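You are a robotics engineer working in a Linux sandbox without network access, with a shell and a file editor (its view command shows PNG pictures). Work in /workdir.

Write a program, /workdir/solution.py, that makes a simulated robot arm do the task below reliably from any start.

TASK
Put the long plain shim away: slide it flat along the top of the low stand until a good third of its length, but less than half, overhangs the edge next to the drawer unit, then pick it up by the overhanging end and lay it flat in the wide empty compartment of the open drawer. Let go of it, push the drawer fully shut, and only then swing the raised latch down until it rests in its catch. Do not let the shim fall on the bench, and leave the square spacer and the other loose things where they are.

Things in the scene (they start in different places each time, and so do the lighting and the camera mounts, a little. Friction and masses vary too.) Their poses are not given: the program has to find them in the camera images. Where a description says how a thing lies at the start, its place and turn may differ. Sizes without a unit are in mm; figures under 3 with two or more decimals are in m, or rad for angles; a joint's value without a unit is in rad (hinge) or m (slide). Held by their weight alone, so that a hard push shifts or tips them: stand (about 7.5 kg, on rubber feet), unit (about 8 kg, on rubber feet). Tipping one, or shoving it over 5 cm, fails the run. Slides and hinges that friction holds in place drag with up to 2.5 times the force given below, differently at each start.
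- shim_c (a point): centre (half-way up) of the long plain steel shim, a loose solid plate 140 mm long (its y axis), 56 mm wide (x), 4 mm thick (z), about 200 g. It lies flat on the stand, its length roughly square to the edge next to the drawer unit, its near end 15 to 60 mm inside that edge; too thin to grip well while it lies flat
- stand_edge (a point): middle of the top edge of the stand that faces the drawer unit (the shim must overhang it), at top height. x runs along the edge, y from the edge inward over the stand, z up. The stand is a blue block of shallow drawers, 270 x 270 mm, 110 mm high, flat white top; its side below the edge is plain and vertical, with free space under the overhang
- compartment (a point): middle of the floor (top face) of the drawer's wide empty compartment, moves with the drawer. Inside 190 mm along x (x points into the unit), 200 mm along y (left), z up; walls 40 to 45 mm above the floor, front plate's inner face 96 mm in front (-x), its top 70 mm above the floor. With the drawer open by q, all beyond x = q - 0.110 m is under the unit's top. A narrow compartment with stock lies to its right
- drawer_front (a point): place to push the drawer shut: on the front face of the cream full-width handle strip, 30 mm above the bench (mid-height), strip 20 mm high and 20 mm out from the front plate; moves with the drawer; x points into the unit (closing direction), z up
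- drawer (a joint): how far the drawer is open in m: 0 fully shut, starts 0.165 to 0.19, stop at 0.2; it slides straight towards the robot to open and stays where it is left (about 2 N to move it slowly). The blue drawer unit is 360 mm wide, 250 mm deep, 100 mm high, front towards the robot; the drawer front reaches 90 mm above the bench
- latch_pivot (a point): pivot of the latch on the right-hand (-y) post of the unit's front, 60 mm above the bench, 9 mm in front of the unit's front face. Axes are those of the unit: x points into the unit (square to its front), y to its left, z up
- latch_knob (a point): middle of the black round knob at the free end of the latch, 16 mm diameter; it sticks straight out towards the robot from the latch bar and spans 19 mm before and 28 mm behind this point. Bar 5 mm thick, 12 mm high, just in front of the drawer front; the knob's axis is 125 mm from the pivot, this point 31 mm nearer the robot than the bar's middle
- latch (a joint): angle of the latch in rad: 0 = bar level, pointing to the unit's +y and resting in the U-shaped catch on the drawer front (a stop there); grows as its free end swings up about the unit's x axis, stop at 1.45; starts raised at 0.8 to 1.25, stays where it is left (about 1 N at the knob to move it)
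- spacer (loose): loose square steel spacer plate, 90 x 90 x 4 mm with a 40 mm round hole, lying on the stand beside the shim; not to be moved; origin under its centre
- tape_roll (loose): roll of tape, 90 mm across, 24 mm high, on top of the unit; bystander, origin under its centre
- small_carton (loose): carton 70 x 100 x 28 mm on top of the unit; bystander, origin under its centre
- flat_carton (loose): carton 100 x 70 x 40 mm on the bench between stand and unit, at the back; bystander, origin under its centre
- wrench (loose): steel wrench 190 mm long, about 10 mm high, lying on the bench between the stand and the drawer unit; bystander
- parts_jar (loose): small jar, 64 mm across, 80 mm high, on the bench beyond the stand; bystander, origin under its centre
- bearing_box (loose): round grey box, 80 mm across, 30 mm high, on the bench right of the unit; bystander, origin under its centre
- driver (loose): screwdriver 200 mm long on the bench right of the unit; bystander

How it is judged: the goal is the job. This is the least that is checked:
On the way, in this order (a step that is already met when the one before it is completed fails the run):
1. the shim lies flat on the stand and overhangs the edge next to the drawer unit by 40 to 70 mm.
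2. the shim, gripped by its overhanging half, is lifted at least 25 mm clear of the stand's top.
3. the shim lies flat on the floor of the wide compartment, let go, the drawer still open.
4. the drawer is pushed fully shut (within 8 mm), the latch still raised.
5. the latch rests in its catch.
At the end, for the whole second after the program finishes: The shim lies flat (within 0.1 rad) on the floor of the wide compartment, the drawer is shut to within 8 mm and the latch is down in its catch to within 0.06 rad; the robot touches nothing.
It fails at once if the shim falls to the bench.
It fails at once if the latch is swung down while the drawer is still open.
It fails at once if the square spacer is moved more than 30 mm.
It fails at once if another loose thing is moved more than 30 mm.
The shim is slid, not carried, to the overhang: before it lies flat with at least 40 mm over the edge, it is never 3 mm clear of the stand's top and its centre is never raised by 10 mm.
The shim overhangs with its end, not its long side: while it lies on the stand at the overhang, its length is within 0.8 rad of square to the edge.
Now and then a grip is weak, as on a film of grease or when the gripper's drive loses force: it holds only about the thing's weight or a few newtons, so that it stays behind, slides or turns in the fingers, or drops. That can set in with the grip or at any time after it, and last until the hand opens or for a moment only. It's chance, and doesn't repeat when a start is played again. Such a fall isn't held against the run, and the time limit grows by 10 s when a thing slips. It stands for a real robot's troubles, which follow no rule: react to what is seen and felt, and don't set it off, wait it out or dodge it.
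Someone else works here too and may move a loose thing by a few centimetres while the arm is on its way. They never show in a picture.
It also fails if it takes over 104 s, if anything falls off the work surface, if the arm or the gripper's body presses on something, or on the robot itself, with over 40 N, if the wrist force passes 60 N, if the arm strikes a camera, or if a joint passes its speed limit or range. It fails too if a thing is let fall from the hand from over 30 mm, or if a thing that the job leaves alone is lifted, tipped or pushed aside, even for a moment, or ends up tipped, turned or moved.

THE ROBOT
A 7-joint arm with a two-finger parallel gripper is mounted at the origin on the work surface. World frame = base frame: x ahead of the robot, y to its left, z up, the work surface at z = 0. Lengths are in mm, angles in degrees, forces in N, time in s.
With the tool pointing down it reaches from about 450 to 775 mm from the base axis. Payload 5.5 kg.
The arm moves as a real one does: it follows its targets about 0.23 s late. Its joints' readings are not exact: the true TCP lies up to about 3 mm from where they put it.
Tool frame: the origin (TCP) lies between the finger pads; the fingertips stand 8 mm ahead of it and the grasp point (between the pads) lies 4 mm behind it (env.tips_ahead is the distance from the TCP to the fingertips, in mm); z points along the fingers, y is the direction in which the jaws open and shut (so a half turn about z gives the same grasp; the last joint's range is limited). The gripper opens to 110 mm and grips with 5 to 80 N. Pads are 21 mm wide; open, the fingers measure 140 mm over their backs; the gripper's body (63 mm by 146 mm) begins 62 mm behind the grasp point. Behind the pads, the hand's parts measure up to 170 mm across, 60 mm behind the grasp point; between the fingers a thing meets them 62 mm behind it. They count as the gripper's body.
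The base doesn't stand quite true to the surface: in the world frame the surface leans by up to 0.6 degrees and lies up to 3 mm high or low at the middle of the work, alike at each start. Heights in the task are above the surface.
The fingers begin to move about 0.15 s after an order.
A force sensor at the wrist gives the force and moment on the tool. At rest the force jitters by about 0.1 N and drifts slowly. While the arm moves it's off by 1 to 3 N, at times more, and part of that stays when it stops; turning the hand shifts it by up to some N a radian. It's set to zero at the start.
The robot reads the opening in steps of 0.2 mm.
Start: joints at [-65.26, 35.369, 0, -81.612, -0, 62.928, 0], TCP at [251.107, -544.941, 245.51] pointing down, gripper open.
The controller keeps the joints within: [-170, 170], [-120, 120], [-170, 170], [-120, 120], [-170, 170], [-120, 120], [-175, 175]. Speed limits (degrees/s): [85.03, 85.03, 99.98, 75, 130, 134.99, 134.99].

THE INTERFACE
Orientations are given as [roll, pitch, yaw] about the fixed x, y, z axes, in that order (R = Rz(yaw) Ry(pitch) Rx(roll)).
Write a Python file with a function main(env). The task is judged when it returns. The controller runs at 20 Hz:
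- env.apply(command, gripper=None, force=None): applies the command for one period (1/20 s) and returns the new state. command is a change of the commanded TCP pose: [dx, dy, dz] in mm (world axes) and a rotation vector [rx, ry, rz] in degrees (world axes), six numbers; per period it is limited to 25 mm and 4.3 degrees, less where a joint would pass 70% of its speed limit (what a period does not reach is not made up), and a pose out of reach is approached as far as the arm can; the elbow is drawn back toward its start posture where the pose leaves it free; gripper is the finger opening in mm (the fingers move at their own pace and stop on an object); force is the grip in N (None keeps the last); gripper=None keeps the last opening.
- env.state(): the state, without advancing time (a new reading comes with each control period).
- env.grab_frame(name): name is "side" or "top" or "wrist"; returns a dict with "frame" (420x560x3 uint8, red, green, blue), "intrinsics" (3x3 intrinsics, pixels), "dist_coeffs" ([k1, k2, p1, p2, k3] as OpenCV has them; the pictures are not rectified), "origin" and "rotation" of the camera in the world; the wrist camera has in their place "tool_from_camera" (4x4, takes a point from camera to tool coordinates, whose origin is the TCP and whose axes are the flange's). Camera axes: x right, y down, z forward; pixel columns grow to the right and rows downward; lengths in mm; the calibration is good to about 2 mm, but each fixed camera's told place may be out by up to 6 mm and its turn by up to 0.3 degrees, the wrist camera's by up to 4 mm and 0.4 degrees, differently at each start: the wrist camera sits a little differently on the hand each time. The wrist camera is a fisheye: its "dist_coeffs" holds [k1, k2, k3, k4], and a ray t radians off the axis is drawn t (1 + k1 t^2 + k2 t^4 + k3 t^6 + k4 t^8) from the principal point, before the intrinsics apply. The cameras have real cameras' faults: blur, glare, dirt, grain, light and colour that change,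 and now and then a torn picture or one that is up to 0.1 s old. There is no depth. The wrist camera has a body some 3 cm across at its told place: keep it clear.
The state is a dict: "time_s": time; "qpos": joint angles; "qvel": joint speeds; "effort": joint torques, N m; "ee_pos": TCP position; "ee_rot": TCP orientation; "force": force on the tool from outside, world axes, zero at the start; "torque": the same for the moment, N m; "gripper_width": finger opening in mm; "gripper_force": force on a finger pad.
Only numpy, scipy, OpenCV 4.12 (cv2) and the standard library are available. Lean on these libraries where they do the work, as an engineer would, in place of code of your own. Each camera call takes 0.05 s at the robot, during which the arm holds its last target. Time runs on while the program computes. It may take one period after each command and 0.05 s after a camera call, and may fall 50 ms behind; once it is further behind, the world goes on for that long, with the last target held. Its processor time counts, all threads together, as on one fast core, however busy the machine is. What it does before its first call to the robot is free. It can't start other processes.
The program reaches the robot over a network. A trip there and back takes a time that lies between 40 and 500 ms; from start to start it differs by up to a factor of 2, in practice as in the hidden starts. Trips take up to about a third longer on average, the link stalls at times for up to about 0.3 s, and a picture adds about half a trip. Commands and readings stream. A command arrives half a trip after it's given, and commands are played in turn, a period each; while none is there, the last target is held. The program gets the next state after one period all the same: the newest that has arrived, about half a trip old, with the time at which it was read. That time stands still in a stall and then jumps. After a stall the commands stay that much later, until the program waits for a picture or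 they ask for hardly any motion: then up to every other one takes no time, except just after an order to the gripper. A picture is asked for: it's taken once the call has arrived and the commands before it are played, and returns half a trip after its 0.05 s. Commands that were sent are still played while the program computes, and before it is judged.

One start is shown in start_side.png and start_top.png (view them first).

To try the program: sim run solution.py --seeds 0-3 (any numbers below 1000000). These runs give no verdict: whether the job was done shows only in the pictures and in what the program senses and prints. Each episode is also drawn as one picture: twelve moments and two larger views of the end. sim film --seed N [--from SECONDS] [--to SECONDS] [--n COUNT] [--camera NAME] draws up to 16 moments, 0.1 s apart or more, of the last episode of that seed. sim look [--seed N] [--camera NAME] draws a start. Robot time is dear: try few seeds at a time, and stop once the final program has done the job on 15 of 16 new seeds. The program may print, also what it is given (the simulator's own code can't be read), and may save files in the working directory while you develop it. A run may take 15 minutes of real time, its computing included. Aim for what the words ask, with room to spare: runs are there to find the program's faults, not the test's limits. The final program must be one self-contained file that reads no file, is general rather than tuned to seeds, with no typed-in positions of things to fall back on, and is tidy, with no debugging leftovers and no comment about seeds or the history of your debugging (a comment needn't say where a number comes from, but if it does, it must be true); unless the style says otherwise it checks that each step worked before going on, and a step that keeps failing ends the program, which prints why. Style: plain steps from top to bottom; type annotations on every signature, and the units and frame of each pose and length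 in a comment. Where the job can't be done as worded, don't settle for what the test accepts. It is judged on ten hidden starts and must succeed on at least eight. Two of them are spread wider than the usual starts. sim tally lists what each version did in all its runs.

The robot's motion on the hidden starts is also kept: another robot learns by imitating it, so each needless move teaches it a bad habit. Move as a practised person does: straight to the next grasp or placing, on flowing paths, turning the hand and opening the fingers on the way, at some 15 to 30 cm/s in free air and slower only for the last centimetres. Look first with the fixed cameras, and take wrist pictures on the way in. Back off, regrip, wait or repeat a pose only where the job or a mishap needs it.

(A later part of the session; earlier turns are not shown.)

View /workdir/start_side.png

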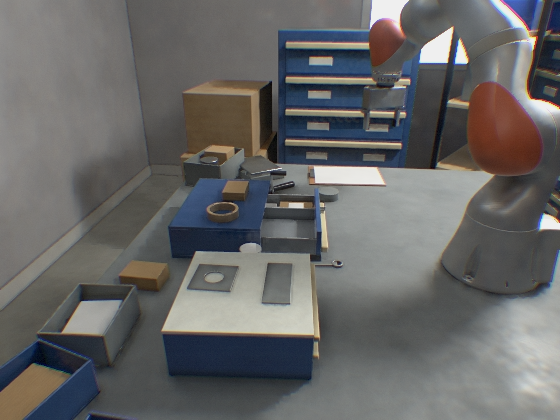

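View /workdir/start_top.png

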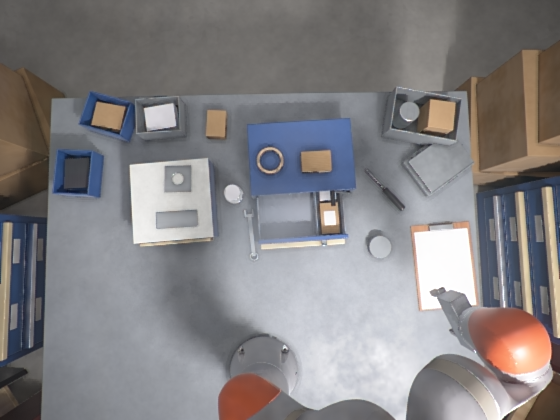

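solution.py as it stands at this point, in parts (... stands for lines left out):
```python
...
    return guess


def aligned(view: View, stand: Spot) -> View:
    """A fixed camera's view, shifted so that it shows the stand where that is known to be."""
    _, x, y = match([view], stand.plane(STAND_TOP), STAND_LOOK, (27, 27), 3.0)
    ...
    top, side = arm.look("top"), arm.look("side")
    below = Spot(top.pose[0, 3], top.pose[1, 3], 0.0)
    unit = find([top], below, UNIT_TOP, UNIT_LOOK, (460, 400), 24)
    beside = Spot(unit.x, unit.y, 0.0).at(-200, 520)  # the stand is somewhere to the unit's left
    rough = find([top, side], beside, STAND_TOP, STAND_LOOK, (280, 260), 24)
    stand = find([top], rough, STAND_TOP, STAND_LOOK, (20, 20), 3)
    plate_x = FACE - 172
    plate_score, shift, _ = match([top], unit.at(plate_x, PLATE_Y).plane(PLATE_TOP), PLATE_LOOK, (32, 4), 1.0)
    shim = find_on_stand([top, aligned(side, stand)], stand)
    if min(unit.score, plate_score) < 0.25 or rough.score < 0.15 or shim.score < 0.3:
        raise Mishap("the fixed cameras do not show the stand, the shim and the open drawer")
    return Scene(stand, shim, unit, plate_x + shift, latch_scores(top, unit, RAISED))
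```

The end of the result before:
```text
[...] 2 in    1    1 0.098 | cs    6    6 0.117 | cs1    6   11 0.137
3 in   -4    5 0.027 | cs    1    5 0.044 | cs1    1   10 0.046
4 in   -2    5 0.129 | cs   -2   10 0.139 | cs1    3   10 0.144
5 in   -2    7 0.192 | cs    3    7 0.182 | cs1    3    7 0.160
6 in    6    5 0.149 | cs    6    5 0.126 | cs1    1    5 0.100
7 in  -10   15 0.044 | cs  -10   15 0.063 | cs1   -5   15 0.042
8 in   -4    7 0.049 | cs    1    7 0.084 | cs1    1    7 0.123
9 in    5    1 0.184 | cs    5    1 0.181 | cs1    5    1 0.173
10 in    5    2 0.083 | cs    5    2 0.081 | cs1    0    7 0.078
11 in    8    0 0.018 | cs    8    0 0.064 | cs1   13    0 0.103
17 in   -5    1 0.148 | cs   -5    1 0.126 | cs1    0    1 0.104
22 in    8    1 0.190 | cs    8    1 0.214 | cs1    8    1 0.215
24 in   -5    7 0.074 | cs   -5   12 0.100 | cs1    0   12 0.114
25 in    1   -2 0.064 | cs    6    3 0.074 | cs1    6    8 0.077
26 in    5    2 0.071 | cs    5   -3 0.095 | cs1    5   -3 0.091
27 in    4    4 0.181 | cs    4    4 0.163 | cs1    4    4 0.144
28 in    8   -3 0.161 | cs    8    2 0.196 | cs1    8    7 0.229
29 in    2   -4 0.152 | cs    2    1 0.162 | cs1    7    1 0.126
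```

```bash
cd /workdir; python - <<'E'
s=open('dev/work.py').read()
def rep(a,b):
    global s
    assert s.count(a)==1,(a,s.count(a)); s=s.replace(a,b)
rep('''def aligned(''','''def find_stand(views: Sequence[View], unit: Spot) -> Spot:
    """Find the stand to the unit's left: the brightest square of its size, then that square's outline."""
    region, pitch, cells, border = Spot(unit.x, unit.y, 0.0).at(-200, 520), 5.0, 54, 36
    light = sum(view.flatten(region.plane(STAND_TOP), cells + border, cells + border, pitch)
                for view in views) @ np.float32(STAND_LOOK.shade)
    side = round(STAND[0] / pitch)
    contrast = cv2.blur(light, (side - 2, side - 2)) - cv2.blur(light, (2 * border, 2 * border)) / 2
    _, _, _, (i, j) = cv2.minMaxLoc(contrast[border:-border, border:-border])
    return find(views, region.at((i - cells) * pitch, (j - cells) * pitch), STAND_TOP, STAND_LOOK, (28, 28), 24)


def aligned(''')
rep('''    beside = Spot(unit.x, unit.y, 0.0).at(-200, 520)  # the stand is somewhere to the unit's left
    rough = find([top, side], beside, STAND_TOP, STAND_LOOK, (280, 260), 24)
''','''    rough = find_stand([top, side], unit)
''')
rep("rough.score < 0.15","rough.score < 0.1")
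open('dev/work.py','w').write(s)
E
grep -v '#DBG' dev/work.py > solution.py; cat -n solution.py | sed -n '1,400p'
```

```bash
cd /workdir; cat -n solution.py | sed -n '400,900p'
```

```text
     1	"""Slide the shim over the stand's edge, lay it in the drawer, shut the drawer and latch it.
     2	
     3	Lengths are in mm, angles in degrees, forces in N, moments in N mm and times in s.
     4	Places are in the world frame unless a comment names another; a height is measured from the bench.
     5	"""
     6	from __future__ import annotations
     7	
     8	from collections import deque
     9	from collections.abc import Callable, Sequence
    10	from dataclasses import dataclass
    11	from typing import Any, TypeVar
    12	
    13	import cv2
    14	import numpy as np
    15	from scipy.ndimage import gaussian_filter1d
    16	from scipy.optimize import minimize
    17	from scipy.spatial.transform import Rotation
    18	
    19	cv2.setNumThreads(1)
    20	
    21	Array = np.ndarray
    22	Size = tuple[float, float]        # a rectangle's extent along its own x and y, mm
    23	Result = TypeVar("Result")
    24	Leg = tuple[Array, float]         # a hand pose (see Spot.hand) and the speed towards it, mm/s
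    25	
    26	# The robot and its cell.
    27	PERIOD = 0.05                     # s
    28	SHOULDER = np.array([0.0, 0.0, 360.0])  # mm, world
    29	UPPER_ARM, FOREARM = 420.0, 400.0  # mm
    30	WRIST_TO_TIPS = 283.5             # mm along the fingers
    31	SENSOR_TO_TIPS = 195.0            # mm along the fingers
    32	WRIST_RANGE = (422.0, 785.0)      # mm from the shoulder, within which the elbow moves freely
    33	BENCH = (1.05, -0.00438, 0.00123)   # world z = a + b x + c y in mm, as felt with the fingertips
    34	FINGER_HALF = 10.5                # mm, half a finger's width along tool x
    35	FINGER_THICK = 15.0               # mm along tool y
    36	BODY_HALF = (31.5, 73.0)          # mm, half the gripper's body along tool x and y
    37	BODY_ABOVE = 72.0                 # mm from the fingertips to the body
    38	FAST, BRISK, SLOW = 270.0, 160.0, 50.0  # mm/s
    39	ELBOW_RATE, TURN_RATE = 46.0, 78.0      # degrees/s
    40	KNOCK = 34.0                      # N, more than any step of the job needs
    41	LIGHT_GRIP = 7.0                  # N, which lets a thing turn and slide in the pads
    42	WIDE_OPEN = 110.0                 # mm
    43	CARRY_HEIGHT = 172.0              # mm, of the fingertips over the drawer's wall
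    44	DOWN = np.array([0.0, 0.0, -1.0])
    45	TRIES = 5
    46	
    47	# The stand's frame: middle of its top, -y towards the drawer unit.
    48	STAND: Size = (270.0, 270.0)
    49	STAND_TOP = 110.0                 # mm, height
    50	# The shim's frame: its middle, -y towards the end that is gripped.
    51	SHIM: Size = (56.0, 140.0)
    52	SHIM_FACE = 3.0                   # mm above what it lies on, where its outline shows
    53	OVERHANG = 53.0                   # mm beyond the stand's edge
    54	HOLD = 37.0                       # mm from the shim's middle to the pads' middle
    55	BITE = 3.0                        # mm by which the fingertips reach below the shim
    56	SHIM_WEIGHT = 2.0                 # N
    57	SHIM_GRIP = 22.0                  # N
    58	LET_GO = SHIM[0] + 10             # mm, the opening that frees it
    59	# The unit's frame: middle of its top, x into the unit, y to its left.
    60	UNIT: Size = (250.0, 360.0)
    61	UNIT_TOP = 100.0                  # mm, height
    62	FACE = -UNIT[0] / 2               # mm, x of the unit's front face
    63	PLATE: Size = (12.0, 308.0)       # the drawer's front plate from above
    64	PLATE_Y, PLATE_TOP = 14.0, 90.0   # mm, y of its middle and its height
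    65	PLATE_SHUT = FACE + 8.0           # mm, x of its middle when the drawer is shut
    66	HANDLE_OUT = 20.0                 # mm by which the handle strip stands out from the plate
    67	PUSH_Y, PUSH_HEIGHT = 40.0, 28.0  # mm, where the fingertips push the handle strip
    68	BAY_Y, BAY_WIDTH = 61.0, 200.0    # mm, middle and width of the wide compartment along y
    69	FLOOR, WALL_TOP = 20.0, 65.0      # mm, heights of its floor and walls
    70	STOCK: Size = (104.0, 61.0)       # the carton in the narrow compartment
    71	STOCK_X, STOCK_Y, STOCK_TOP = 71.0, -87.0, 60.0  # mm: behind the plate's middle, y and height
    72	PIVOT_Y, PIVOT_HEIGHT = -160.0, 60.0  # mm, the latch's pivot
    73	LATCH_ARM = 125.0                 # mm from the pivot to the knob's axis
    74	RAISED = np.arange(40.0, 84.0, 0.75)  # degrees, the angles tried for the raised latch
    75	KNOB: Size = (52.0, 16.0)
    76	KNOB_X = FACE - 33.0              # mm, x of the knob's middle
    77	KNOB_GRIP_X = FACE - 44.0         # mm, x at which it is gripped, clear of the handle strip
    78	
    79	
    80	class Mishap(Exception):
    81	    """A step went wrong in a way that another try may mend."""
    82	
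    83	
    84	class Failure(Exception):
    85	    """The job cannot be finished; the message says why."""
    86	
    87	
    88	# ---------------------------------------------------------------- geometry
    89	
    90	def bench_z(x: float, y: float) -> float:
    91	    """World z of the bench under a world point, mm."""
    92	    return BENCH[0] + BENCH[1] * x + BENCH[2] * y
    93	
    94	
    95	def transform(origin: Sequence[float], angles: Sequence[float]) -> Array:
    96	    """4x4 transform from an origin (mm) and roll, pitch and yaw (degrees)."""
    97	    matrix = np.eye(4)
    98	    matrix[:3, :3] = Rotation.from_euler("xyz", angles, degrees=True).as_matrix()
    99	    matrix[:3, 3] = origin
   100	    return matrix
   101	
   102	
   103	@dataclass(frozen=True)
   104	class Spot:
   105	    """A level frame: origin in world mm, yaw in degrees, and how well it was seen (0 to 1)."""
   106	    x: float
   107	    y: float
   108	    yaw: float
   109	    score: float = 0.0
   110	
   111	    def at(self, x: float, y: float, turn: float = 0.0, score: float = 0.0) -> Spot:
   112	        """The frame at (x, y) mm in this one, turned by `turn` degrees."""
   113	        c, s = np.cos(np.radians(self.yaw)), np.sin(np.radians(self.yaw))
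   114	        return Spot(self.x + c * x - s * y, self.y + s * x + c * y, self.yaw + turn, score)
   115	
   116	    def local(self, other: Spot) -> tuple[float, float, float]:
   117	        """Another frame's x, y (mm) and turn (degrees) in this one."""
   118	        offset = Spot(0.0, 0.0, -self.yaw).at(other.x - self.x, other.y - self.y)
   119	        return offset.x, offset.y, other.yaw - self.yaw
   120	
   121	    def plane(self, height: float) -> Array:
   122	        """This frame at a height (mm), as a 4x4 transform to the world."""
   123	        return transform([self.x, self.y, bench_z(self.x, self.y) + height], [0, 0, self.yaw])
   124	
   125	    def hand(self, x: float, y: float, height: float, turn: float = 90.0) -> Array:
   126	        """Hand pose with the fingertips at (x, y) mm in this frame: [world x, y, height, yaw].
   127	
   128	        At a turn of 90 degrees the jaws lie along this frame's x and the camera is on its -y side.
   129	        """
   130	        tips = self.at(x, y, turn)
   131	        return np.array([tips.x, tips.y, height, tips.yaw])
   132	
   133	
   134	# ---------------------------------------------------------------- seeing
   135	
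   136	@dataclass(frozen=True)
   137	class Look:
   138	    """A rectangle (mm) that stands out in a weighted sum of log red, green and blue."""
   139	    size: Size
   140	    shade: tuple[float, float, float]
   141	    either_way: bool = False  # it may be lighter or darker than its surroundings
   142	
   143	
   144	STAND_LOOK = Look(STAND, (0.5, 0.5, 0.0))
   145	UNIT_LOOK = Look(UNIT, (-1.0, 0.0, 1.0))
   146	PLATE_LOOK = Look(PLATE, (-1.0, 0.0, 1.0))
   147	STOCK_LOOK = Look(STOCK, (1.0, 0.0, -1.0))
   148	KNOB_LOOK = Look(KNOB, (0.0, -0.3, -0.7))
   149	SHIM_LOOK = Look(SHIM, (0.5, 0.5, 0.0), either_way=True)
   150	
   151	
   152	@dataclass
   153	class View:
   154	    """A picture with its lens and the camera's pose (4x4, camera to world, mm)."""
   155	    shot: dict[str, Any]
   156	    pose: Array
   157	
   158	    def flatten(self, plane: Array, nx: int, ny: int, pitch: float) -> Array:
   159	        """Log colours on a plane (4x4 to world), nx and ny cells of `pitch` mm either way."""
   160	        cells = np.array([[pitch, 0, -nx * pitch], [0, pitch, -ny * pitch], [0, 0, 1]])
   161	        rays = (np.linalg.inv(self.pose) @ plane)[:3, [0, 1, 3]] @ cells
   162	        lens = cv2.fisheye if "tool_from_camera" in self.shot else cv2
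   163	        u, v = lens.initUndistortRectifyMap(
   164	            self.shot["intrinsics"], np.asarray(self.shot["dist_coeffs"], float),
   165	            np.linalg.inv(rays), np.eye(3), (2 * nx + 1, 2 * ny + 1), cv2.CV_32FC1)
   166	        flat = cv2.remap(self.shot["frame"], u, v, cv2.INTER_LINEAR, borderMode=cv2.BORDER_REPLICATE)
   167	        return cv2.log(flat.astype(np.float32) + 20)
   168	
   169	
   170	def edges(shaded: Array, either_way: bool) -> tuple[Array, Array]:
   171	    """Sharp edges across x and across y: near 1 on the crest of any that stands out from the grain."""
   172	    detail = cv2.GaussianBlur(shaded, (0, 0), 1.3) - cv2.GaussianBlur(shaded, (0, 0), 5.0)
   173	    gx, gy = cv2.Sobel(detail, -1, 1, 0), cv2.Sobel(detail, -1, 0, 1)
   174	    slope = cv2.magnitude(gx, gy)
   175	    scale = cv2.dilate(slope, np.ones((13, 13))) + 1.5 * np.median(slope[::3, ::3]) + 0.02
   176	    if either_way:
   177	        return np.abs(cv2.blur(gx / scale, (1, 11))), np.abs(cv2.blur(gy / scale, (11, 1)))
   178	    return gx / scale, gy / scale
   179	
   180	
   181	def outline(view: View, plane: Array, look: Look, nx: int, ny: int, pitch: float) -> Array:
   182	    """Scores (0 to 1) of a rectangle on a plane, shifted by up to nx and ny cells of `pitch` mm."""
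   183	    hx, hy = (round(side / 2 / pitch) for side in look.size)
   184	    cx, cy = hx + nx + 6, hy + ny + 6
   185	    gx, gy = edges(view.flatten(plane, cx, cy, pitch) @ np.float32(look.shade), look.either_way)
   186	    gx, gy = cv2.blur(gx, (1, 2 * hy - 1)), cv2.blur(gy, (2 * hx - 1, 1))
   187	    far = 1 if look.either_way else -1
   188	    sides = [sign * strength[cy + j - ny:cy + j + ny + 1, cx + i - nx:cx + i + nx + 1]
   189	             for strength, sign, i, j in ((gx, 1, -hx, 0), (gx, far, hx, 0), (gy, 1, 0, -hy), (gy, far, 0, hy))]
   190	    return np.sqrt(np.maximum(sides, 0)).mean(axis=0) ** 2  # the root favours outlines with all four sides
   191	
   192	
   193	def match(views: Sequence[View], plane: Array, look: Look, reach: Size,
   194	          pitch: float) -> tuple[float, float, float]:
   195	    """Score and shift (mm, in the plane, within `reach`) of the rectangle that best fits the views."""
   196	    nx, ny = (round(way / pitch) for way in reach)
   197	    _, score, _, (i, j) = cv2.minMaxLoc(np.mean([outline(v, plane, look, nx, ny, pitch) for v in views], axis=0))
   198	    return score, (i - nx) * pitch, (j - ny) * pitch
   199	
   200	
   201	def find(views: Sequence[View], guess: Spot, height: float, look: Look, reach: Size, turn: float) -> Spot:
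   202	    """Find a level rectangle at a height (mm), within `reach` mm and `turn` degrees of a guess."""
   203	    coarse, fine = (1.5, 1.0) if max(look.size) < 200 else (4.0, 1.25)  # mm per cell
   204	    for pitch, step in ((coarse, 3.0), (fine, 0.5)):
   205	        found = []
   206	        for angle in np.arange(-(turn // step), turn // step + 1) * step:
   207	            trial = guess.at(0, 0, angle)
   208	            score, x, y = match(views, trial.plane(height), look, reach, pitch)
   209	            found.append(trial.at(x, y, score=score))
   210	        guess, reach, turn = max(found, key=lambda spot: spot.score), (2 * coarse, 2 * coarse), 2.0
   211	    return guess
   212	
   213	
   214	def find_stand(views: Sequence[View], unit: Spot) -> Spot:
   215	    """Find the stand to the unit's left: the brightest square of its size, then that square's outline."""
   216	    region, pitch, cells, border = Spot(unit.x, unit.y, 0.0).at(-200, 520), 5.0, 54, 36
   217	    light = sum(view.flatten(region.plane(STAND_TOP), cells + border, cells + border, pitch)
   218	                for view in views) @ np.float32(STAND_LOOK.shade)
   219	    side = round(STAND[0] / pitch)
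   220	    contrast = cv2.blur(light, (side - 2, side - 2)) - cv2.blur(light, (2 * border, 2 * border)) / 2
   221	    _, _, _, (i, j) = cv2.minMaxLoc(contrast[border:-border, border:-border])
   222	    return find(views, region.at((i - cells) * pitch, (j - cells) * pitch), STAND_TOP, STAND_LOOK, (28, 28), 24)
   223	
   224	
   225	def aligned(view: View, stand: Spot) -> View:
   226	    """A fixed camera's view, shifted so that it shows the stand where that is known to be."""
   227	    _, x, y = match([view], stand.plane(STAND_TOP), STAND_LOOK, (27, 27), 3.0)
   228	    return View(view.shot, stand.plane(0) @ np.linalg.inv(stand.at(x, y).plane(0)) @ view.pose)
   229	
   230	
   231	def find_on_stand(views: Sequence[View], stand: Spot) -> Spot:
   232	    """Find the shim wherever it lies wholly on the stand, roughly square to the edge."""
   233	    return find(views, stand.at(0, -15), STAND_TOP + SHIM_FACE, SHIM_LOOK, (98, 44), 27)
   234	
   235	
   236	def height_error(view: View, stand: Spot) -> float:
   237	    """How much too high (mm) the wrist camera is told, judged by the size at which it shows the stand."""
   238	    errors = np.arange(-8.0, 9.0)
   239	    scores = np.array([match([view], stand.plane(STAND_TOP + error), STAND_LOOK, (8, 8), 1.25)[0]
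   240	                       for error in errors])
   241	    return np.average(errors, weights=np.maximum(scores - 0.75 * scores.max(), 0))
   242	
   243	
   244	def find_step(view: View, plane: Array, length: float) -> float:
   245	    """Where (mm along a plane's x, within 7) the picture darkens most across `length` mm of its y axis."""
   246	    pitch = 0.25  # mm per cell
   247	    profile = view.flatten(plane, 36, round(length / 2 / pitch), pitch).mean(axis=(0, 2))
   248	    return (np.argmin(gaussian_filter1d(profile, 3, order=1)[8:-8]) - 28) * pitch
   249	
   250	
   251	def find_fingers(view: View, tips: Array, opening: float) -> Array:
   252	    """How far (tool x and y, mm) the fingertips show from their pose (4x4, world), against the white top."""
   253	    ends = [find_step(view, tips @ transform([-FINGER_HALF, side * (opening / 2 + 6), 0], [0, 0, 0]), 5)
   254	            for side in (-1, 1)]
   255	    pads = [side * find_step(view, tips @ transform([0, side * opening / 2, 0], [0, 0, side * 90]), 10)
   256	            for side in (-1, 1)]
   257	    return np.array([np.mean(ends), np.mean(pads)])
   258	
   259	
   260	def knob_place(angle: float) -> tuple[float, float]:
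   261	    """The knob's y (unit frame) and height in mm at a latch angle in degrees."""
   262	    return (PIVOT_Y + LATCH_ARM * np.cos(np.radians(angle)),
   263	            PIVOT_HEIGHT + LATCH_ARM * np.sin(np.radians(angle)))
   264	
   265	
   266	def latch_scores(view: View, unit: Spot, angles: Array) -> Array:
   267	    """How well the knob's outline fits the picture at each latch angle (degrees)."""
   268	    scores = []
   269	    for angle in angles:
   270	        y, height = knob_place(angle)
   271	        plane = unit.at(KNOB_X, y).plane(height)
   272	        _, across, up, _ = np.linalg.inv(plane) @ view.pose[:, 3]
   273	        facing = plane @ transform([0, 0, 0], [-np.degrees(np.arctan2(across, up)), 0, 0])
   274	        scores.append(match([view], facing, KNOB_LOOK, (6, 0), 0.8)[0])
   275	    return np.array(scores)
   276	
   277	
   278	@dataclass(frozen=True)
   279	class Lie:
   280	    """How a fallen shim lies: its middle, the height there (mm), and the rise towards its +y end (degrees)."""
   281	    spot: Spot
   282	    height: float
   283	    tilt: float
   284	
   285	    def plane(self) -> Array:
   286	        """The shim's frame as a 4x4 transform to the world."""
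   287	        return self.spot.plane(self.height) @ transform([0, 0, 0], [self.tilt, 0, 0])
   288	
   289	    def along(self, y: float) -> tuple[Spot, float]:
   290	        """The place and height (mm) of the point `y` mm along the shim from its middle."""
   291	        tilt = np.radians(self.tilt)
   292	        return self.spot.at(0, y * np.cos(tilt)), self.height + y * np.sin(tilt)
   293	
   294	    def fitted(self, views: Sequence[View], reach: Size, pitch: float) -> Lie:
   295	        """The best fit within `reach` mm in this lie's own plane."""
   296	        score, x, y = match(views, self.plane(), SHIM_LOOK, reach, pitch)
   297	        spot, height = self.along(y)
   298	        return Lie(spot.at(x, 0, score=score), height, self.tilt)
   299	
   300	
   301	def find_fallen(views: Sequence[View], near: Spot, ground: Callable[[Spot], float]) -> Lie:
   302	    """Find the shim within some 120 mm of a place, turned any way, flat or leaning on the ground."""
   303	    reach, rough = 120.0, []
   304	    for turn in range(-55, 125, 5):
   305	        spot = near.at(0, 0, turn)
   306	        for base in (0.0, FLOOR):
   307	            rough.append(Lie(spot, base + SHIM_FACE, 0.0).fitted(views, (reach, reach), 2.5))
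   308	        for tilt in (-50, -38, -26, -14, 14, 26, 38, 50):
   309	            rise = abs(np.sin(np.radians(tilt)))
   310	            strips = round(reach * rise / 9)
   311	            for y in np.linspace(-reach, reach, 2 * strips + 1)[1::2]:
   312	                lie = Lie(spot.at(0, y), FLOOR / 2 + SHIM_FACE + SHIM[1] / 2 * rise, tilt)
   313	                rough.append(lie.fitted(views, (reach, reach / strips + 8), 2.5))
   314	
   315	    def polished(lie: Lie) -> Lie:
   316	        def varied(change: Array) -> Lie:
   317	            spot = lie.spot.at(0, 0, change[0])
   318	            return Lie(spot, lie.height + change[1], lie.tilt + change[2]).fitted(views, (7, 7), 1.25)
   319	
   320	        options = {"initial_simplex": np.vstack([np.zeros(3), np.diag([2.0, 8.0, 6.0])]), "maxfev": 50}
   321	        return varied(minimize(lambda c: -varied(c).spot.score, np.zeros(3), method="Nelder-Mead", options=options).x)
   322	
   323	    def merit(lie: Lie) -> float:
   324	        gaps = [height - ground(spot) for spot, height in map(lie.along, np.linspace(-60, 60, 7))]
   325	        return lie.spot.score if -12 < min(gaps) < 30 else 0.0  # neither in the air nor inside a thing
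   326	
   327	    rough.sort(key=lambda lie: -lie.spot.score)
   328	    return max(map(polished, sorted(rough[:200], key=merit)[-12:]), key=merit)
   329	
   330	
   331	# ---------------------------------------------------------------- moving
   332	
   333	def tool_pose(hand: Array) -> Array:
   334	    """4x4 pose of the fingertips (world, mm) for a hand pose.
   335	
   336	    The fingers point down, and lean only as far as keeps the wrist in range: outwards when too near
   337	    the base, and when too far from it about the jaws' axis, so that both fingertips stay level.
   338	    """
   339	    x, y, height, yaw = hand
   340	    pose = transform([x, y, bench_z(x, y) + height], [180, 0, yaw])
   341	    arm = pose[:3, 3] - WRIST_TO_TIPS * DOWN - SHOULDER
   342	    length = np.linalg.norm(arm)
   343	    excess = length - np.clip(length, *WRIST_RANGE)
   344	    way = pose[:3, 0] if excess > 0 else np.array([x, y, 0]) / np.hypot(x, y)
   345	    gain = way @ arm / length
   346	    lean = np.clip(excess / WRIST_TO_TIPS * gain / (gain ** 2 + 0.02), -0.22, 0.22)  # rad
   347	    pose[:3, :3] = Rotation.from_rotvec(lean * np.cross(DOWN, way)).as_matrix() @ pose[:3, :3]
   348	    pose[2, 3] += FINGER_HALF * abs(pose[2, 0])
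   349	    return pose
   350	
   351	
   352	def schedule(start: Array, legs: Sequence[Leg]) -> Array:
   353	    """Hand poses, one a period, along straight legs with rounded corners and a soft start and end."""
   354	    poses, speeds = [start[None]], []
   355	    for end, speed in legs:
   356	        poses.append(np.linspace(poses[-1][-1], end, 21)[1:])
   357	        speeds += [speed] * 20
   358	    path = np.vstack(poses)
   359	    length = np.linalg.norm(path[:, :3] + [0, 0, WRIST_TO_TIPS] - SHOULDER, axis=1).clip(*WRIST_RANGE)
   360	    elbow = np.degrees(np.arccos((length ** 2 - UPPER_ARM ** 2 - FOREARM ** 2) / (2 * UPPER_ARM * FOREARM)))
   361	    wrist = path[:, 3] - np.degrees(np.arctan2(path[:, 1], path[:, 0]))
   362	    durations = np.max([np.linalg.norm(np.diff(path[:, :3], axis=0), axis=1) / speeds,
   363	                        np.abs(np.diff(elbow)) / ELBOW_RATE,
   364	                        np.abs(np.diff(wrist)) / TURN_RATE,
   365	                        np.abs(np.diff(path[:, 3])) / TURN_RATE], axis=0)
   366	    times = np.r_[0, np.cumsum(durations + 1e-6)]
   367	    window = np.hanning(9)[1:-1] / np.hanning(9).sum()
   368	    ticks = np.arange(2 - len(window), times[-1] / PERIOD + len(window)) * PERIOD
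   369	    return np.column_stack([np.convolve(np.interp(ticks, times, axis), window, "valid") for axis in path.T])
   370	
   371	
   372	class Arm:
   373	    """The robot, commanded in hand poses: [world x, y, height of the fingertips (mm), yaw (degrees)]."""
   374	
   375	    def __init__(self, env: Any) -> None:
   376	        self.env = env
   377	        self.state = env.state()
   378	        self.sent = self.tcp()  # the commanded TCP
   379	        self.goal = np.r_[self.tips(), self.state["ee_rot"][2]]
   380	        self.moments: deque[Array] = deque(maxlen=4)  # the last few read, N mm, world axes
   381	        self.opening: float | None = None
   382	        self.grip: float | None = None
   383	        self.camera_shift = np.zeros(3)  # mm, tool frame: the wrist camera's true place less the told
   384	
   385	    def tcp(self, shift: Sequence[float] = (0.0, 0.0, 0.0)) -> Array:
   386	        """The last read pose (4x4, world) of the TCP, or of a point `shift` mm from it in the tool frame."""
   387	        return transform(self.state["ee_pos"], self.state["ee_rot"]) @ transform(shift, [0, 0, 0])
   388	
   389	    def tips(self) -> Array:
   390	        """The fingertips' last read place: world x, y and height, mm."""
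   391	        pose = self.tcp([0, 0, self.env.tips_ahead])
   392	        x, y, z = pose[:3, 3]
   393	        return np.array([x, y, z - bench_z(x, y) - FINGER_HALF * abs(pose[2, 0])])
   394	
   395	    def spot(self) -> Spot:
   396	        """The fingertips' last read place as a frame square to the world."""
   397	        return Spot(*self.tips()[:2], 0.0)
   398	
   399	    def width(self) -> float:
   400	        """The fingers' last read opening, mm."""
```

```text
   400	        """The fingers' last read opening, mm."""
   401	        return self.state["gripper_width"]
   402	
   403	    def holds_shim(self) -> bool:
   404	        """Whether the fingers are shut on something as wide as the shim."""
   405	        return self.opening == 0 and abs(self.width() - SHIM[0]) < 8
   406	
   407	    def fingers(self, opening: float, grip: float | None = None) -> None:
   408	        """Set the opening (mm) and, if given, the grip (N); they go out with the next commands."""
   409	        self.opening, self.grip = opening, grip
   410	
   411	    def send(self, hand: Array) -> None:
   412	        """Command a hand pose for one period."""
   413	        tcp = tool_pose(hand) @ transform([0, 0, -self.env.tips_ahead], [0, 0, 0])
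   414	        turn = Rotation.from_matrix(tcp[:3, :3] @ self.sent[:3, :3].T).as_rotvec(degrees=True)
   415	        self.state = self.env.apply(np.r_[tcp[:3, 3] - self.sent[:3, 3], turn], self.opening, self.grip)
   416	        self.sent, self.goal = tcp, hand
   417	        self.moments.append(1000 * self.state["torque"])
   418	
   419	    def step(self, hand: Array) -> None:
   420	        """Command a hand pose for one period; on a knock, give way to the force."""
   421	        self.send(hand)
   422	        force = np.linalg.norm(self.state["force"])
   423	        if force > KNOCK:
   424	            self.give_way(self.state["force"] / force)
   425	            for _ in range(16):
   426	                self.send(self.goal)
   427	            raise Mishap("the hand ran into something")
   428	
   429	    def give_way(self, direction: Array, way: float = 4.0) -> None:
   430	        """At once take the goal to `way` mm along a unit vector from where the hand was last read."""
   431	        clear = np.r_[self.tips() + way * direction, self.goal[3]]
   432	        steps = int(np.linalg.norm(clear - self.goal) / (FAST * PERIOD)) + 1
   433	        for hand in np.linspace(self.goal, clear, steps + 1)[1:]:
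   434	            self.send(hand)
   435	
   436	    def move(self, *legs: Leg, stop: Callable[[], bool] = lambda: False) -> None:
   437	        """Flow through the legs, or until `stop` holds."""
   438	        for hand in schedule(self.goal, legs):
   439	            self.step(hand)
   440	            if stop():
   441	                return
   442	
   443	    def wait(self, seconds: float, until: Callable[[], bool] = lambda: False) -> bool:
   444	        """Hold the goal for at most so long; tell whether `until` came true."""
   445	        for _ in range(round(seconds / PERIOD)):
   446	            if until():
   447	                return True
   448	            self.step(self.goal)
   449	        return until()
   450	
   451	    def arrive(self, within: float) -> None:
   452	        """Let the hand come within so many mm of its goal."""
   453	        if not self.wait(2.0, lambda: np.linalg.norm(self.tips() - self.goal[:3]) < within):
   454	            self.sent = self.tcp()
   455	            self.goal = np.r_[self.tips(), self.goal[3]]
   456	            raise Mishap("the hand did not reach its goal")
   457	
   458	    def feel(self, direction: Array, travel: float, force: float, lead: float) -> bool:
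   459	        """Go on along a unit vector for up to `travel` mm; tell whether `force` N stopped the hand.
   460	
   461	        The goal stays within `lead` mm of the hand, which bounds the force whatever the delay.
   462	        """
   463	        start, gone = self.goal, 0.0
   464	        for _ in range(round(8.0 / PERIOD)):
   465	            reached = (self.tips() - start[:3]) @ direction
   466	            if reached > -10 and -self.state["force"] @ direction > force:
   467	                return True
   468	            if reached > travel - 0.4:
   469	                break
   470	            gone = np.clip(reached + lead, gone, min(gone + SLOW * PERIOD, travel))
   471	            self.step(start + np.r_[direction * gone, 0])
   472	        return False
   473	
   474	    def look(self, camera: str) -> View:
   475	        """Take a picture; for the wrist camera, once the hand has all but arrived."""
   476	        if camera != "wrist":
   477	            shot = self.env.grab_frame(camera)
   478	            return View(shot, transform(shot["origin"], shot["rotation"]))
   479	        self.arrive(6.0)
   480	        shot = self.env.grab_frame(camera)
   481	        self.state = self.env.state()
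   482	        return self.wrist_view(shot)
   483	
   484	    def wrist_view(self, shot: dict[str, Any]) -> View:
   485	        """A wrist picture taken where the hand was last read."""
   486	        return View(shot, self.tcp(self.camera_shift) @ shot["tool_from_camera"])
   487	
   488	
   489	# ---------------------------------------------------------------- the job
   490	
   491	@dataclass
   492	class Scene:
   493	    """Where things are (see the frames above)."""
   494	    stand: Spot
   495	    shim: Spot
   496	    unit: Spot
   497	    plate_x: float  # mm, unit frame: middle of the open drawer's front plate
   498	    latch: Array    # the top camera's score for each angle in RAISED
   499	    hold: float = HOLD  # mm from the shim's middle towards its -y end, where the fingers have it
   500	
   501	    def overhang(self) -> float:
   502	        """How far the middle of the shim's near end lies beyond the stand's edge, mm."""
   503	        return -STAND[1] / 2 - self.stand.local(self.shim.at(0, -SHIM[1] / 2))[1]
   504	
   505	    def lay_x(self) -> float:
   506	        """The unit-frame x (mm) at which the hand has as much room to the front plate as to the unit."""
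   507	        return (self.plate_x + PLATE[0] / 2 + LET_GO / 2 + FINGER_THICK + FACE - BODY_HALF[1]) / 2
   508	
   509	    def ground(self, spot: Spot) -> float:
   510	        """The height (mm) of the bench, the stand, the unit or the open drawer at a place."""
   511	        x, y, _ = self.stand.local(spot)
   512	        if abs(x) < STAND[0] / 2 and abs(y) < STAND[1] / 2:
   513	            return STAND_TOP
   514	        x, y, _ = self.unit.local(spot)
   515	        if abs(x) < UNIT[0] / 2 and abs(y) < UNIT[1] / 2:
   516	            return UNIT_TOP
   517	        if not (self.plate_x - PLATE[0] / 2 < x < FACE and abs(y - PLATE_Y) < PLATE[1] / 2):
   518	            return 0.0
   519	        if x < self.plate_x + PLATE[0] / 2:
   520	            return PLATE_TOP
   521	        return FLOOR if abs(y - BAY_Y) < BAY_WIDTH / 2 else WALL_TOP
   522	
   523	
   524	def survey(arm: Arm) -> Scene:
   525	    """Find the stand, the shim, the open drawer and the latch with the fixed cameras."""
   526	    top, side = arm.look("top"), arm.look("side")
   527	    below = Spot(top.pose[0, 3], top.pose[1, 3], 0.0)
   528	    unit = find([top], below, UNIT_TOP, UNIT_LOOK, (460, 400), 24)
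   529	    rough = find_stand([top, side], unit)
   530	    stand = find([top], rough, STAND_TOP, STAND_LOOK, (20, 20), 3)
   531	    plate_x = FACE - 172
   532	    plate_score, shift, _ = match([top], unit.at(plate_x, PLATE_Y).plane(PLATE_TOP), PLATE_LOOK, (32, 4), 1.0)
   533	    shim = find_on_stand([top, aligned(side, stand)], stand)
   534	    if min(unit.score, plate_score) < 0.25 or rough.score < 0.1 or shim.score < 0.3:
   535	        raise Mishap("the fixed cameras do not show the stand, the shim and the open drawer")
   536	    return Scene(stand, shim, unit, plate_x + shift, latch_scores(top, unit, RAISED))
   537	
   538	
   539	def over_shim(shim: Spot) -> Array:
   540	    """The hand pose behind the shim's far end that has the camera above its middle."""
   541	    return shim.hand(0, SHIM[1] / 2 + 25, STAND_TOP + 55)
   542	
   543	
   544	def approach(arm: Arm, scene: Scene) -> None:
   545	    """Swing round the base to the shim, staying high past the latch."""
   546	    start, end = arm.goal, over_shim(scene.shim)
   547	    share = np.linspace(0, 1, 13)[1:]
   548	    radius = np.interp(share, [0, 1], [np.hypot(*start[:2]), np.hypot(*end[:2])])
   549	    bearing = np.interp(share, [0, 1], [np.arctan2(start[1], start[0]), np.arctan2(end[1], end[0])])
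   550	    path = np.column_stack([radius * np.cos(bearing), radius * np.sin(bearing),
   551	                            start[2] + (end[2] - start[2]) * share ** 3, start[3] + (end[3] - start[3]) * share])
   552	    arm.fingers(24.0)
   553	    arm.move(*[(hand, FAST) for hand in path[:-1]], (path[-1], BRISK))
   554	
   555	
   556	def look_closely(arm: Arm, scene: Scene) -> None:
   557	    """From above the shim, true up the wrist camera on the stand and the fingertips, then the scene."""
   558	    view = arm.look("wrist")
   559	    stand = find([view], scene.stand, STAND_TOP, STAND_LOOK, (28, 28), 3)
   560	    if stand.score < 0.15:
   561	        raise Mishap("the wrist camera does not show the stand")
   562	    arm.camera_shift[2] += height_error(view, stand)
   563	    tips = arm.tcp([0, 0, arm.env.tips_ahead])
   564	    arm.camera_shift[:2] -= find_fingers(arm.wrist_view(view.shot), tips, arm.width())
   565	    view = arm.wrist_view(view.shot)
   566	    stand = find([view], stand, STAND_TOP, STAND_LOOK, (8, 8), 0)
   567	    unit = scene.unit  # the top camera's error is much the same at the unit as at the stand
   568	    scene.unit = Spot(unit.x + stand.x - scene.stand.x, unit.y + stand.y - scene.stand.y, unit.yaw)
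   569	    scene.stand, scene.shim = stand, stand.at(*scene.stand.local(scene.shim))
   570	
   571	    views = [view]
   572	    still, moved = find(views, scene.shim, STAND_TOP + SHIM_FACE, SHIM_LOOK, (6, 9), 3), find_on_stand(views, stand)
   573	    if max(still.score, moved.score) < 0.38:
   574	        views += [aligned(arm.look(camera), stand) for camera in ("side", "top")]
   575	        still, moved = find(views, scene.shim, STAND_TOP + SHIM_FACE, SHIM_LOOK, (6, 9), 3), find_on_stand(views, stand)
   576	    if max(still.score, moved.score) < 0.24:
   577	        raise Mishap("no camera shows the shim on the stand")
   578	    scene.shim = moved if moved.score > still.score + 0.04 else still
   579	
   580	
   581	def slide(arm: Arm, scene: Scene) -> None:
   582	    """Push the shim by its far end with both fingertips, steering it square to the edge."""
   583	    x, y, turn = scene.stand.local(scene.shim)
   584	    way = y - (SHIM[1] / 2 - OVERHANG - STAND[1] / 2)
   585	    course = [scene.stand.at(x + way * np.radians(turn) * (s - s * s / 2), y - way * s, turn * (1 - s))
   586	              for s in np.linspace(0, 1, 6)]
   587	    behind, height = SHIM[1] / 2 + FINGER_HALF, STAND_TOP + 1.5
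   588	    arm.fingers(24.0)
   589	    arm.move((scene.shim.hand(0, behind + 16, height + 8), BRISK),
   590	             (scene.shim.hand(0, behind + 13, height), 30.0),
   591	             (scene.shim.hand(0, behind, height), 35.0),
   592	             *[(shim.hand(0, behind, height), 100.0) for shim in course[1:]])
   593	    seen = find([arm.look("wrist")], course[-1], STAND_TOP + SHIM_FACE, SHIM_LOOK, (12, 3), 3)
   594	    if seen.score < 0.2:
   595	        raise Mishap("the shim is not at the overhang")
   596	    scene.shim = course[-1].at(course[-1].local(seen)[0], 0)  # its far end is against the fingers
   597	
   598	
   599	def pick(arm: Arm, scene: Scene) -> None:
   600	    """Grip the overhanging end across its width, raise it a little, and feel that it holds."""
   601	    shim = scene.shim
   602	    axes = tool_pose(shim.hand(0, -HOLD, STAND_TOP))[:3, :3]
   603	    low = STAND_TOP - BITE - np.abs(axes[2, :2]) @ [FINGER_HALF, SHIM[0] / 2]  # deeper if the hand leans
   604	    arm.fingers(SHIM[0] + 24)
   605	    arm.move((shim.hand(0, shim.local(arm.spot())[1] + 4, max(arm.goal[2], STAND_TOP + 20)), 100.0),
   606	             (shim.hand(0, -HOLD, STAND_TOP + 18), BRISK),
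   607	             (shim.hand(0, -HOLD, low), SLOW))
   608	    arm.wait(0.1)
   609	    arm.fingers(0.0, SHIM_GRIP)
   610	    arm.wait(1.5, lambda: arm.width() < SHIM[0] + 6)
   611	    unloaded = np.mean(list(arm.moments)[:-1], axis=0)
   612	    arm.move((shim.hand(0, -HOLD, low + 14), 70.0))
   613	    arm.wait(1.5, lambda: arm.tips()[2] > low + 8)
   614	    across, along = shim.plane(0)[:3, :2].T
   615	    moment = (unloaded - np.mean(arm.moments, axis=0)) @ across  # about the sensor,
   616	    moment -= SHIM_WEIGHT * SENSOR_TO_TIPS * axes[:, 2] @ along  # and now about the fingertips
   617	    scene.hold = HOLD
   618	    if not arm.holds_shim() or moment < 0.45 * SHIM_WEIGHT * HOLD:
   619	        arm.move((shim.hand(0, -HOLD, STAND_TOP + 5.5), SLOW))  # just above a shim that has dropped out
   620	        arm.wait(0.2)
   621	        arm.fingers(SHIM[0] + 24)
   622	        arm.wait(0.3)
   623	        raise Mishap("the shim slipped as it was lifted")
   624	
   625	
   626	def over_bay(scene: Scene) -> Array:
   627	    """The hand pose from which the camera sees the compartment's floor, the unit's front and the knob."""
   628	    return scene.unit.hand(scene.lay_x(), BAY_Y - HOLD, PLATE_TOP + 32)
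   629	
   630	
   631	def lay(arm: Arm, scene: Scene) -> None:
   632	    """Carry the shim down into the wide compartment and let go.
   633	
   634	    The path crosses the wall high and then slopes, so that a shim that has swung down in the fingers
   635	    clears the wall, trails, and is laid out flat.
   636	    """
   637	    unit, x, y = scene.unit, scene.lay_x(), BAY_Y - scene.hold
   638	    edge = min(unit.local(scene.stand.at(side * STAND[0] / 2, -STAND[1] / 2))[1] for side in (-1, 1))
   639	    past_stand = np.clip(edge - SHIM[1] / 2 - scene.hold - 5, y + 15, y + 80)
   640	    legs = [(np.r_[arm.goal[:2], max(arm.goal[2], STAND_TOP + 35), arm.goal[3]], BRISK),
   641	            (unit.hand(x, BAY_Y + BAY_WIDTH / 2, CARRY_HEIGHT), 220.0),
   642	            (unit.hand(x, past_stand, STAND_TOP + 18), 200.0),
   643	            (unit.hand(x, y + 12, WALL_TOP + 6), BRISK),
   644	            (unit.hand(x, y, FLOOR + 11), 120.0),
   645	            (unit.hand(x, y, FLOOR + 0.8), 35.0)]
   646	    if arm.goal[2] < PLATE_TOP:  # taken up again on the way down
   647	        legs = [leg for leg in legs if leg[0][2] < arm.goal[2]] or legs[-1:]
   648	    arm.move(*legs, stop=lambda: not arm.holds_shim())
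   649	    arm.wait(0.1)
   650	    scene.shim = Spot(*arm.tips()[:2], unit.yaw).at(0, scene.hold)
   651	    if not arm.holds_shim():
   652	        raise Mishap("the shim dropped from the fingers")
   653	    arm.fingers(LET_GO)
   654	    arm.wait(0.2)
   655	    scene.shim = unit.at(x, BAY_Y)
   656	    arm.move((over_bay(scene), BRISK))
   657	
   658	
   659	def check_laid(arm: Arm, scene: Scene) -> View:
   660	    """From above the compartment, see that the shim lies on its floor; return the picture."""
   661	    view = arm.look("wrist")
   662	    seen = find([view], scene.shim, FLOOR + SHIM_FACE, SHIM_LOOK, (18, 26), 12)
   663	    if seen.score < 0.36:
   664	        scene.shim = scene.shim.at(0, BAY_WIDTH / 2)  # a shim that slips trails behind the hand
   665	        raise Mishap("the shim is not seen flat in the compartment")
   666	    return view
   667	
   668	
   669	def stow(arm: Arm, scene: Scene) -> View:
   670	    """Take the shim from the stand into the drawer; return the picture that shows it there."""
   671	    if scene.overhang() < OVERHANG - 5:
   672	        slide(arm, scene)
   673	    pick(arm, scene)
   674	    lay(arm, scene)
   675	    return check_laid(arm, scene)
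   676	
   677	
   678	def choose_hold(views: Sequence[View], scene: Scene, lie: Lie, opening: float) -> tuple[float, float]:
   679	    """Where along a fallen shim (mm from its middle) and how low (mm) the hand fits round it best."""
   680	    def lowest(spot: Spot, half_x: float, half_y: float) -> float:
   681	        return max(scene.ground(spot.at(x, y)) for x in np.linspace(-half_x, half_x, 9)
   682	                   for y in np.linspace(-half_y, half_y, 9))
   683	
   684	    def clutter(spot: Spot, height: float) -> float:
   685	        zones = [spot.at(side * (opening / 2 + 10), 0).plane(height) for side in (-1, 1)]
   686	        return max(np.mean([view.flatten(zone, 11, 16, 1.0).mean(axis=2).std() for view in views]) for zone in zones)
   687	
   688	    choices = []
   689	    for y in np.arange(-50.0, 51.0, 5.0):
   690	        spot, face = lie.along(y)
   691	        floor = max(lowest(spot, opening / 2 + FINGER_THICK + 3, FINGER_HALF + 4) + 0.6,
   692	                    lowest(spot, BODY_HALF[1] + 5, BODY_HALF[0] + 5) - BODY_ABOVE + 2)
   693	        if floor < max(face - 5, scene.ground(spot) + 1):
   694	            choices.append((clutter(spot, floor) + abs(y) / 2000, y, max(floor, face - 14)))
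   695	    if not choices:
   696	        raise Failure("the shim has fallen where the hand does not fit")
   697	    return min(choices)[1:]
   698	
   699	
   700	def pick_fallen(arm: Arm, scene: Scene, views: Sequence[View], lie: Lie) -> None:
   701	    """Grip a fallen shim across its width and lift it straight up."""
   702	    opening = SHIM[0] + 18
   703	    y, low = choose_hold(views, scene, lie, opening)
   704	    spot, _ = lie.along(y)
   705	    scene.shim, scene.hold = lie.spot, -y
   706	    arm.fingers(opening)
   707	    arm.move((spot.hand(0, 0, arm.goal[2]), BRISK), (spot.hand(0, 0, low + 30), BRISK),
   708	             (spot.hand(0, 0, low + 11), SLOW))
   709	    if arm.feel(DOWN, 11.0, 4.0, 1.4):
   710	        arm.give_way(-DOWN, 0.5)
   711	    arm.fingers(0.0, SHIM_GRIP)
   712	    arm.wait(1.5, lambda: arm.width() < SHIM[0] + 6)
   713	    arm.move((spot.hand(0, 0, low + 25), SLOW), (spot.hand(0, 0, CARRY_HEIGHT), BRISK))
   714	    if not arm.holds_shim():
   715	        raise Mishap("the fingers did not get hold of the fallen shim")
   716	
   717	
   718	def seek(arm: Arm, scene: Scene, near: Spot) -> tuple[list[View], Lie]:
   719	    """Look for a fallen shim from two sides, at a place and then either side of it along its y."""
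   720	    found = []
   721	    for place in (near, near.at(0, 130), near.at(0, -130)):
   722	        views = []
   723	        for y in (120, 40):
   724	            arm.move((place.hand(0, y, CARRY_HEIGHT), BRISK))
   725	            views.append(arm.look("wrist"))
   726	        found.append((views, find_fallen(views, place, scene.ground)))
   727	        if found[-1][1].spot.score > 0.46:
   728	            break
   729	    views, lie = max(found, key=lambda pair: pair[1].spot.score)
   730	    if lie.spot.score < 0.34:
   731	        raise Failure("the shim is lost")
   732	    return views, lie
   733	
   734	
   735	def stow_again(arm: Arm, scene: Scene) -> View:
   736	    """After a mishap, see where the shim is and go on from there."""
   737	    if arm.holds_shim():
   738	        arm.fingers(0.0, LIGHT_GRIP)  # a shim that is caught on something can then turn
   739	        lay(arm, scene)
   740	        return check_laid(arm, scene)
   741	
   742	    near = Spot(scene.shim.x, scene.shim.y, scene.unit.yaw)
   743	    legs = [(np.r_[arm.goal[:2], max(arm.goal[2], STAND_TOP + 25), arm.goal[3]], BRISK)]
   744	    if scene.ground(near) == STAND_TOP:
   745	        arm.move(*legs, (over_shim(scene.shim), BRISK))
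   746	        seen = find([arm.look("wrist")], scene.shim.at(0, 20), STAND_TOP + SHIM_FACE, SHIM_LOOK, (35, 45), 24)
   747	        if seen.score > 0.33:
   748	            scene.shim = seen
   749	            return stow(arm, scene)
   750	        near = near.at(0, -SHIM[1] / 2 - 30)  # it has gone over the edge
   751	    else:
   752	        arm.move(*legs)
   753	
   754	    arm.fingers(WIDE_OPEN)
   755	    views, lie = seek(arm, scene, near)
   756	    under = {scene.ground(lie.along(y)[0]) for y in (6 - SHIM[1] / 2, SHIM[1] / 2 - 6)}
   757	    if under == {FLOOR} and abs(lie.tilt) < 8 and lie.height < FLOOR + 14:
   758	        arm.move((over_bay(scene), BRISK))
   759	        return arm.look("wrist")
   760	    pick_fallen(arm, scene, views, lie)
   761	    lay(arm, scene)
   762	    return check_laid(arm, scene)
   763	
   764	
   765	def shut_drawer(arm: Arm, scene: Scene) -> None:
   766	    """Push the handle strip with closed fingers until the drawer meets its stop."""
   767	    unit, ahead = scene.unit, PLATE[0] / 2 + HANDLE_OUT + FINGER_HALF
   768	    touch, shut = scene.plate_x - ahead, PLATE_SHUT - ahead  # mm, the fingertips' x in the unit frame
   769	    legs = [(unit.hand(shut - 12, PUSH_Y, PUSH_HEIGHT, 180), BRISK),
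   770	            (unit.hand(shut - 0.5, PUSH_Y, PUSH_HEIGHT, 180), SLOW)]
   771	    if arm.goal[2] > PUSH_HEIGHT + 10:
   772	        legs[:0] = [(unit.hand(touch - 10, PUSH_Y, PLATE_TOP + 18, 130), BRISK),
   773	                    (unit.hand(touch - 16, PUSH_Y, PUSH_HEIGHT, 178), BRISK),
   774	                    (unit.hand(touch + 5, PUSH_Y, PUSH_HEIGHT, 180), 70.0)]
   775	    arm.fingers(0.0, 40.0)
   776	    arm.move(*legs)
   777	    inward = unit.plane(0)[:3, 0]
   778	    stopped = arm.feel(inward, 12.0, 9.0, 2.3)
   779	    beyond = unit.local(arm.spot())[0] - shut
   780	    arm.give_way(-inward)
   781	    if not stopped or beyond < -6:
   782	        raise Mishap("the drawer did not meet its stop where it is shut")
   783	    scene.unit = unit.at(beyond, 0)
   784	
   785	
   786	def at_knob(unit: Spot, angle: float, rise: float, aside: float = 0.0) -> Array:
   787	    """The hand pose `rise` mm above and `aside` mm left of the knob's grip at a latch angle in degrees."""
   788	    y, height = knob_place(angle)
   789	    return unit.hand(KNOB_GRIP_X, y + aside, height + rise, 180)
   790	
   791	
   792	def swing_latch(arm: Arm, unit: Spot, angle: float) -> None:
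   793	    """Take the knob (latch at `angle` degrees) from above and lead it round until it is felt to rest."""
   794	    legs = [(at_knob(unit, angle, 26), BRISK), (at_knob(unit, angle, -9), 90.0)]
   795	    if arm.goal[2] < legs[0][0][2]:
   796	        legs[:0] = [(unit.hand(KNOB_GRIP_X, PUSH_Y, PUSH_HEIGHT + 15, 180), 100.0),
   797	                    (unit.hand(KNOB_GRIP_X, PUSH_Y, knob_place(angle)[1] - 55, 180), FAST),
   798	                    (at_knob(unit, angle, 26, 58), FAST)]
   799	    arm.fingers(52.0)
   800	    arm.move(*legs)
   801	    arm.fingers(0.0, LIGHT_GRIP)
   802	    arm.wait(1.5, lambda: arm.width() < KNOB[1] + 12)
   803	
   804	    def slipped() -> bool:
   805	        return arm.width() < KNOB[1] - 3
   806	
   807	    arm.move(*[(at_knob(unit, angle * (1 - s), -9 - 5 * s ** 4), 140.0) for s in np.linspace(0, 1, 13)[1:]],
   808	             stop=slipped)
   809	    rests = not slipped() and arm.feel(DOWN, 14.0, 7.0, 10.0) and not slipped()
   810	    arm.fingers(44.0)
   811	    arm.wait(0.25)
   812	    arm.move((arm.goal + [0, 0, 70, 0], BRISK))
   813	    if not rests:
   814	        raise Mishap("the latch was not felt to rest in its catch")
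   815	
   816	
   817	def look_and_latch(arm: Arm, unit: Spot) -> None:
   818	    """Look down on the latch to see where it stands, then swing it."""
   819	    above, y = at_knob(unit, 65, 45), unit.local(arm.spot())[1]
   820	    arm.move((unit.hand(KNOB_GRIP_X, y, arm.goal[2], 180), 100.0),
   821	             (unit.hand(KNOB_GRIP_X, y, above[2], 180), BRISK), (above, BRISK))
   822	    angles = np.arange(0.0, RAISED[-1], 0.75)
   823	    swing_latch(arm, unit, angles[np.argmax(latch_scores(arm.look("wrist"), unit, angles))])
   824	
   825	
   826	def read_unit(view: View, scene: Scene) -> float | None:
   827	    """Correct the unit's place from a picture over the drawer; return the latch's angle (degrees) if clear."""
   828	    seen = find([view], scene.unit, UNIT_TOP, UNIT_LOOK, (8, 8), 0)
   829	    stock = scene.unit.at(scene.plate_x + STOCK_X, STOCK_Y)
   830	    stock_score, _, y = match([view], stock.plane(STOCK_TOP), STOCK_LOOK, (12, 12), 0.75)
   831	    scene.unit = scene.unit.at(scene.unit.local(seen)[0] if seen.score > 0.12 else 0, y if stock_score > 0.25 else 0)
   832	    scores = scene.latch + latch_scores(view, scene.unit, RAISED)
   833	    angle = RAISED[np.argmax(scores)]
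   834	    return angle if scores.max() > 1.3 * scores[np.abs(RAISED - angle) > 7].max() else None
   835	
   836	
   837	def persist(what: str, first: Callable[[], Result], again: Callable[[], Result] | None = None) -> Result:
   838	    """Do a step; after each mishap try `again`, or the same step, up to TRIES times in all."""
   839	    for step in [first] + [again or first] * (TRIES - 1):
   840	        try:
   841	            return step()
   842	        except Mishap as mishap:
   843	            print(f"{what}: {mishap}")
   844	    raise Failure(f"{what} went wrong {TRIES} times")
   845	
   846	
   847	def main(env: Any) -> None:
   848	    arm = Arm(env)
   849	    try:
   850	        # 1. Find everything with the fixed cameras, and look closely from above the shim.
   851	        scene = persist("finding the things", lambda: survey(arm))
   852	        persist("going to the shim", lambda: approach(arm, scene))
   853	        persist("looking at the shim", lambda: look_closely(arm, scene))
   854	
   855	        # 2. Slide the shim to the overhang, pick it up and lay it in the drawer.
   856	        view = persist("putting the shim away", lambda: stow(arm, scene), lambda: stow_again(arm, scene))
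   857	        angle = read_unit(view, scene)
   858	
   859	        # 3. Push the drawer shut.
   860	        persist("shutting the drawer", lambda: shut_drawer(arm, scene))
   861	
   862	        # 4. Only now swing the latch down.
   863	        if angle is None:
   864	            persist("latching", lambda: look_and_latch(arm, scene.unit))
   865	        else:
   866	            persist("latching", lambda: swing_latch(arm, scene.unit, angle), lambda: look_and_latch(arm, scene.unit))
   867	        print("done: the shim is in the drawer, and the drawer is shut and latched")
   868	    except Failure as failure:
   869	        print(f"stopped: {failure}")
```

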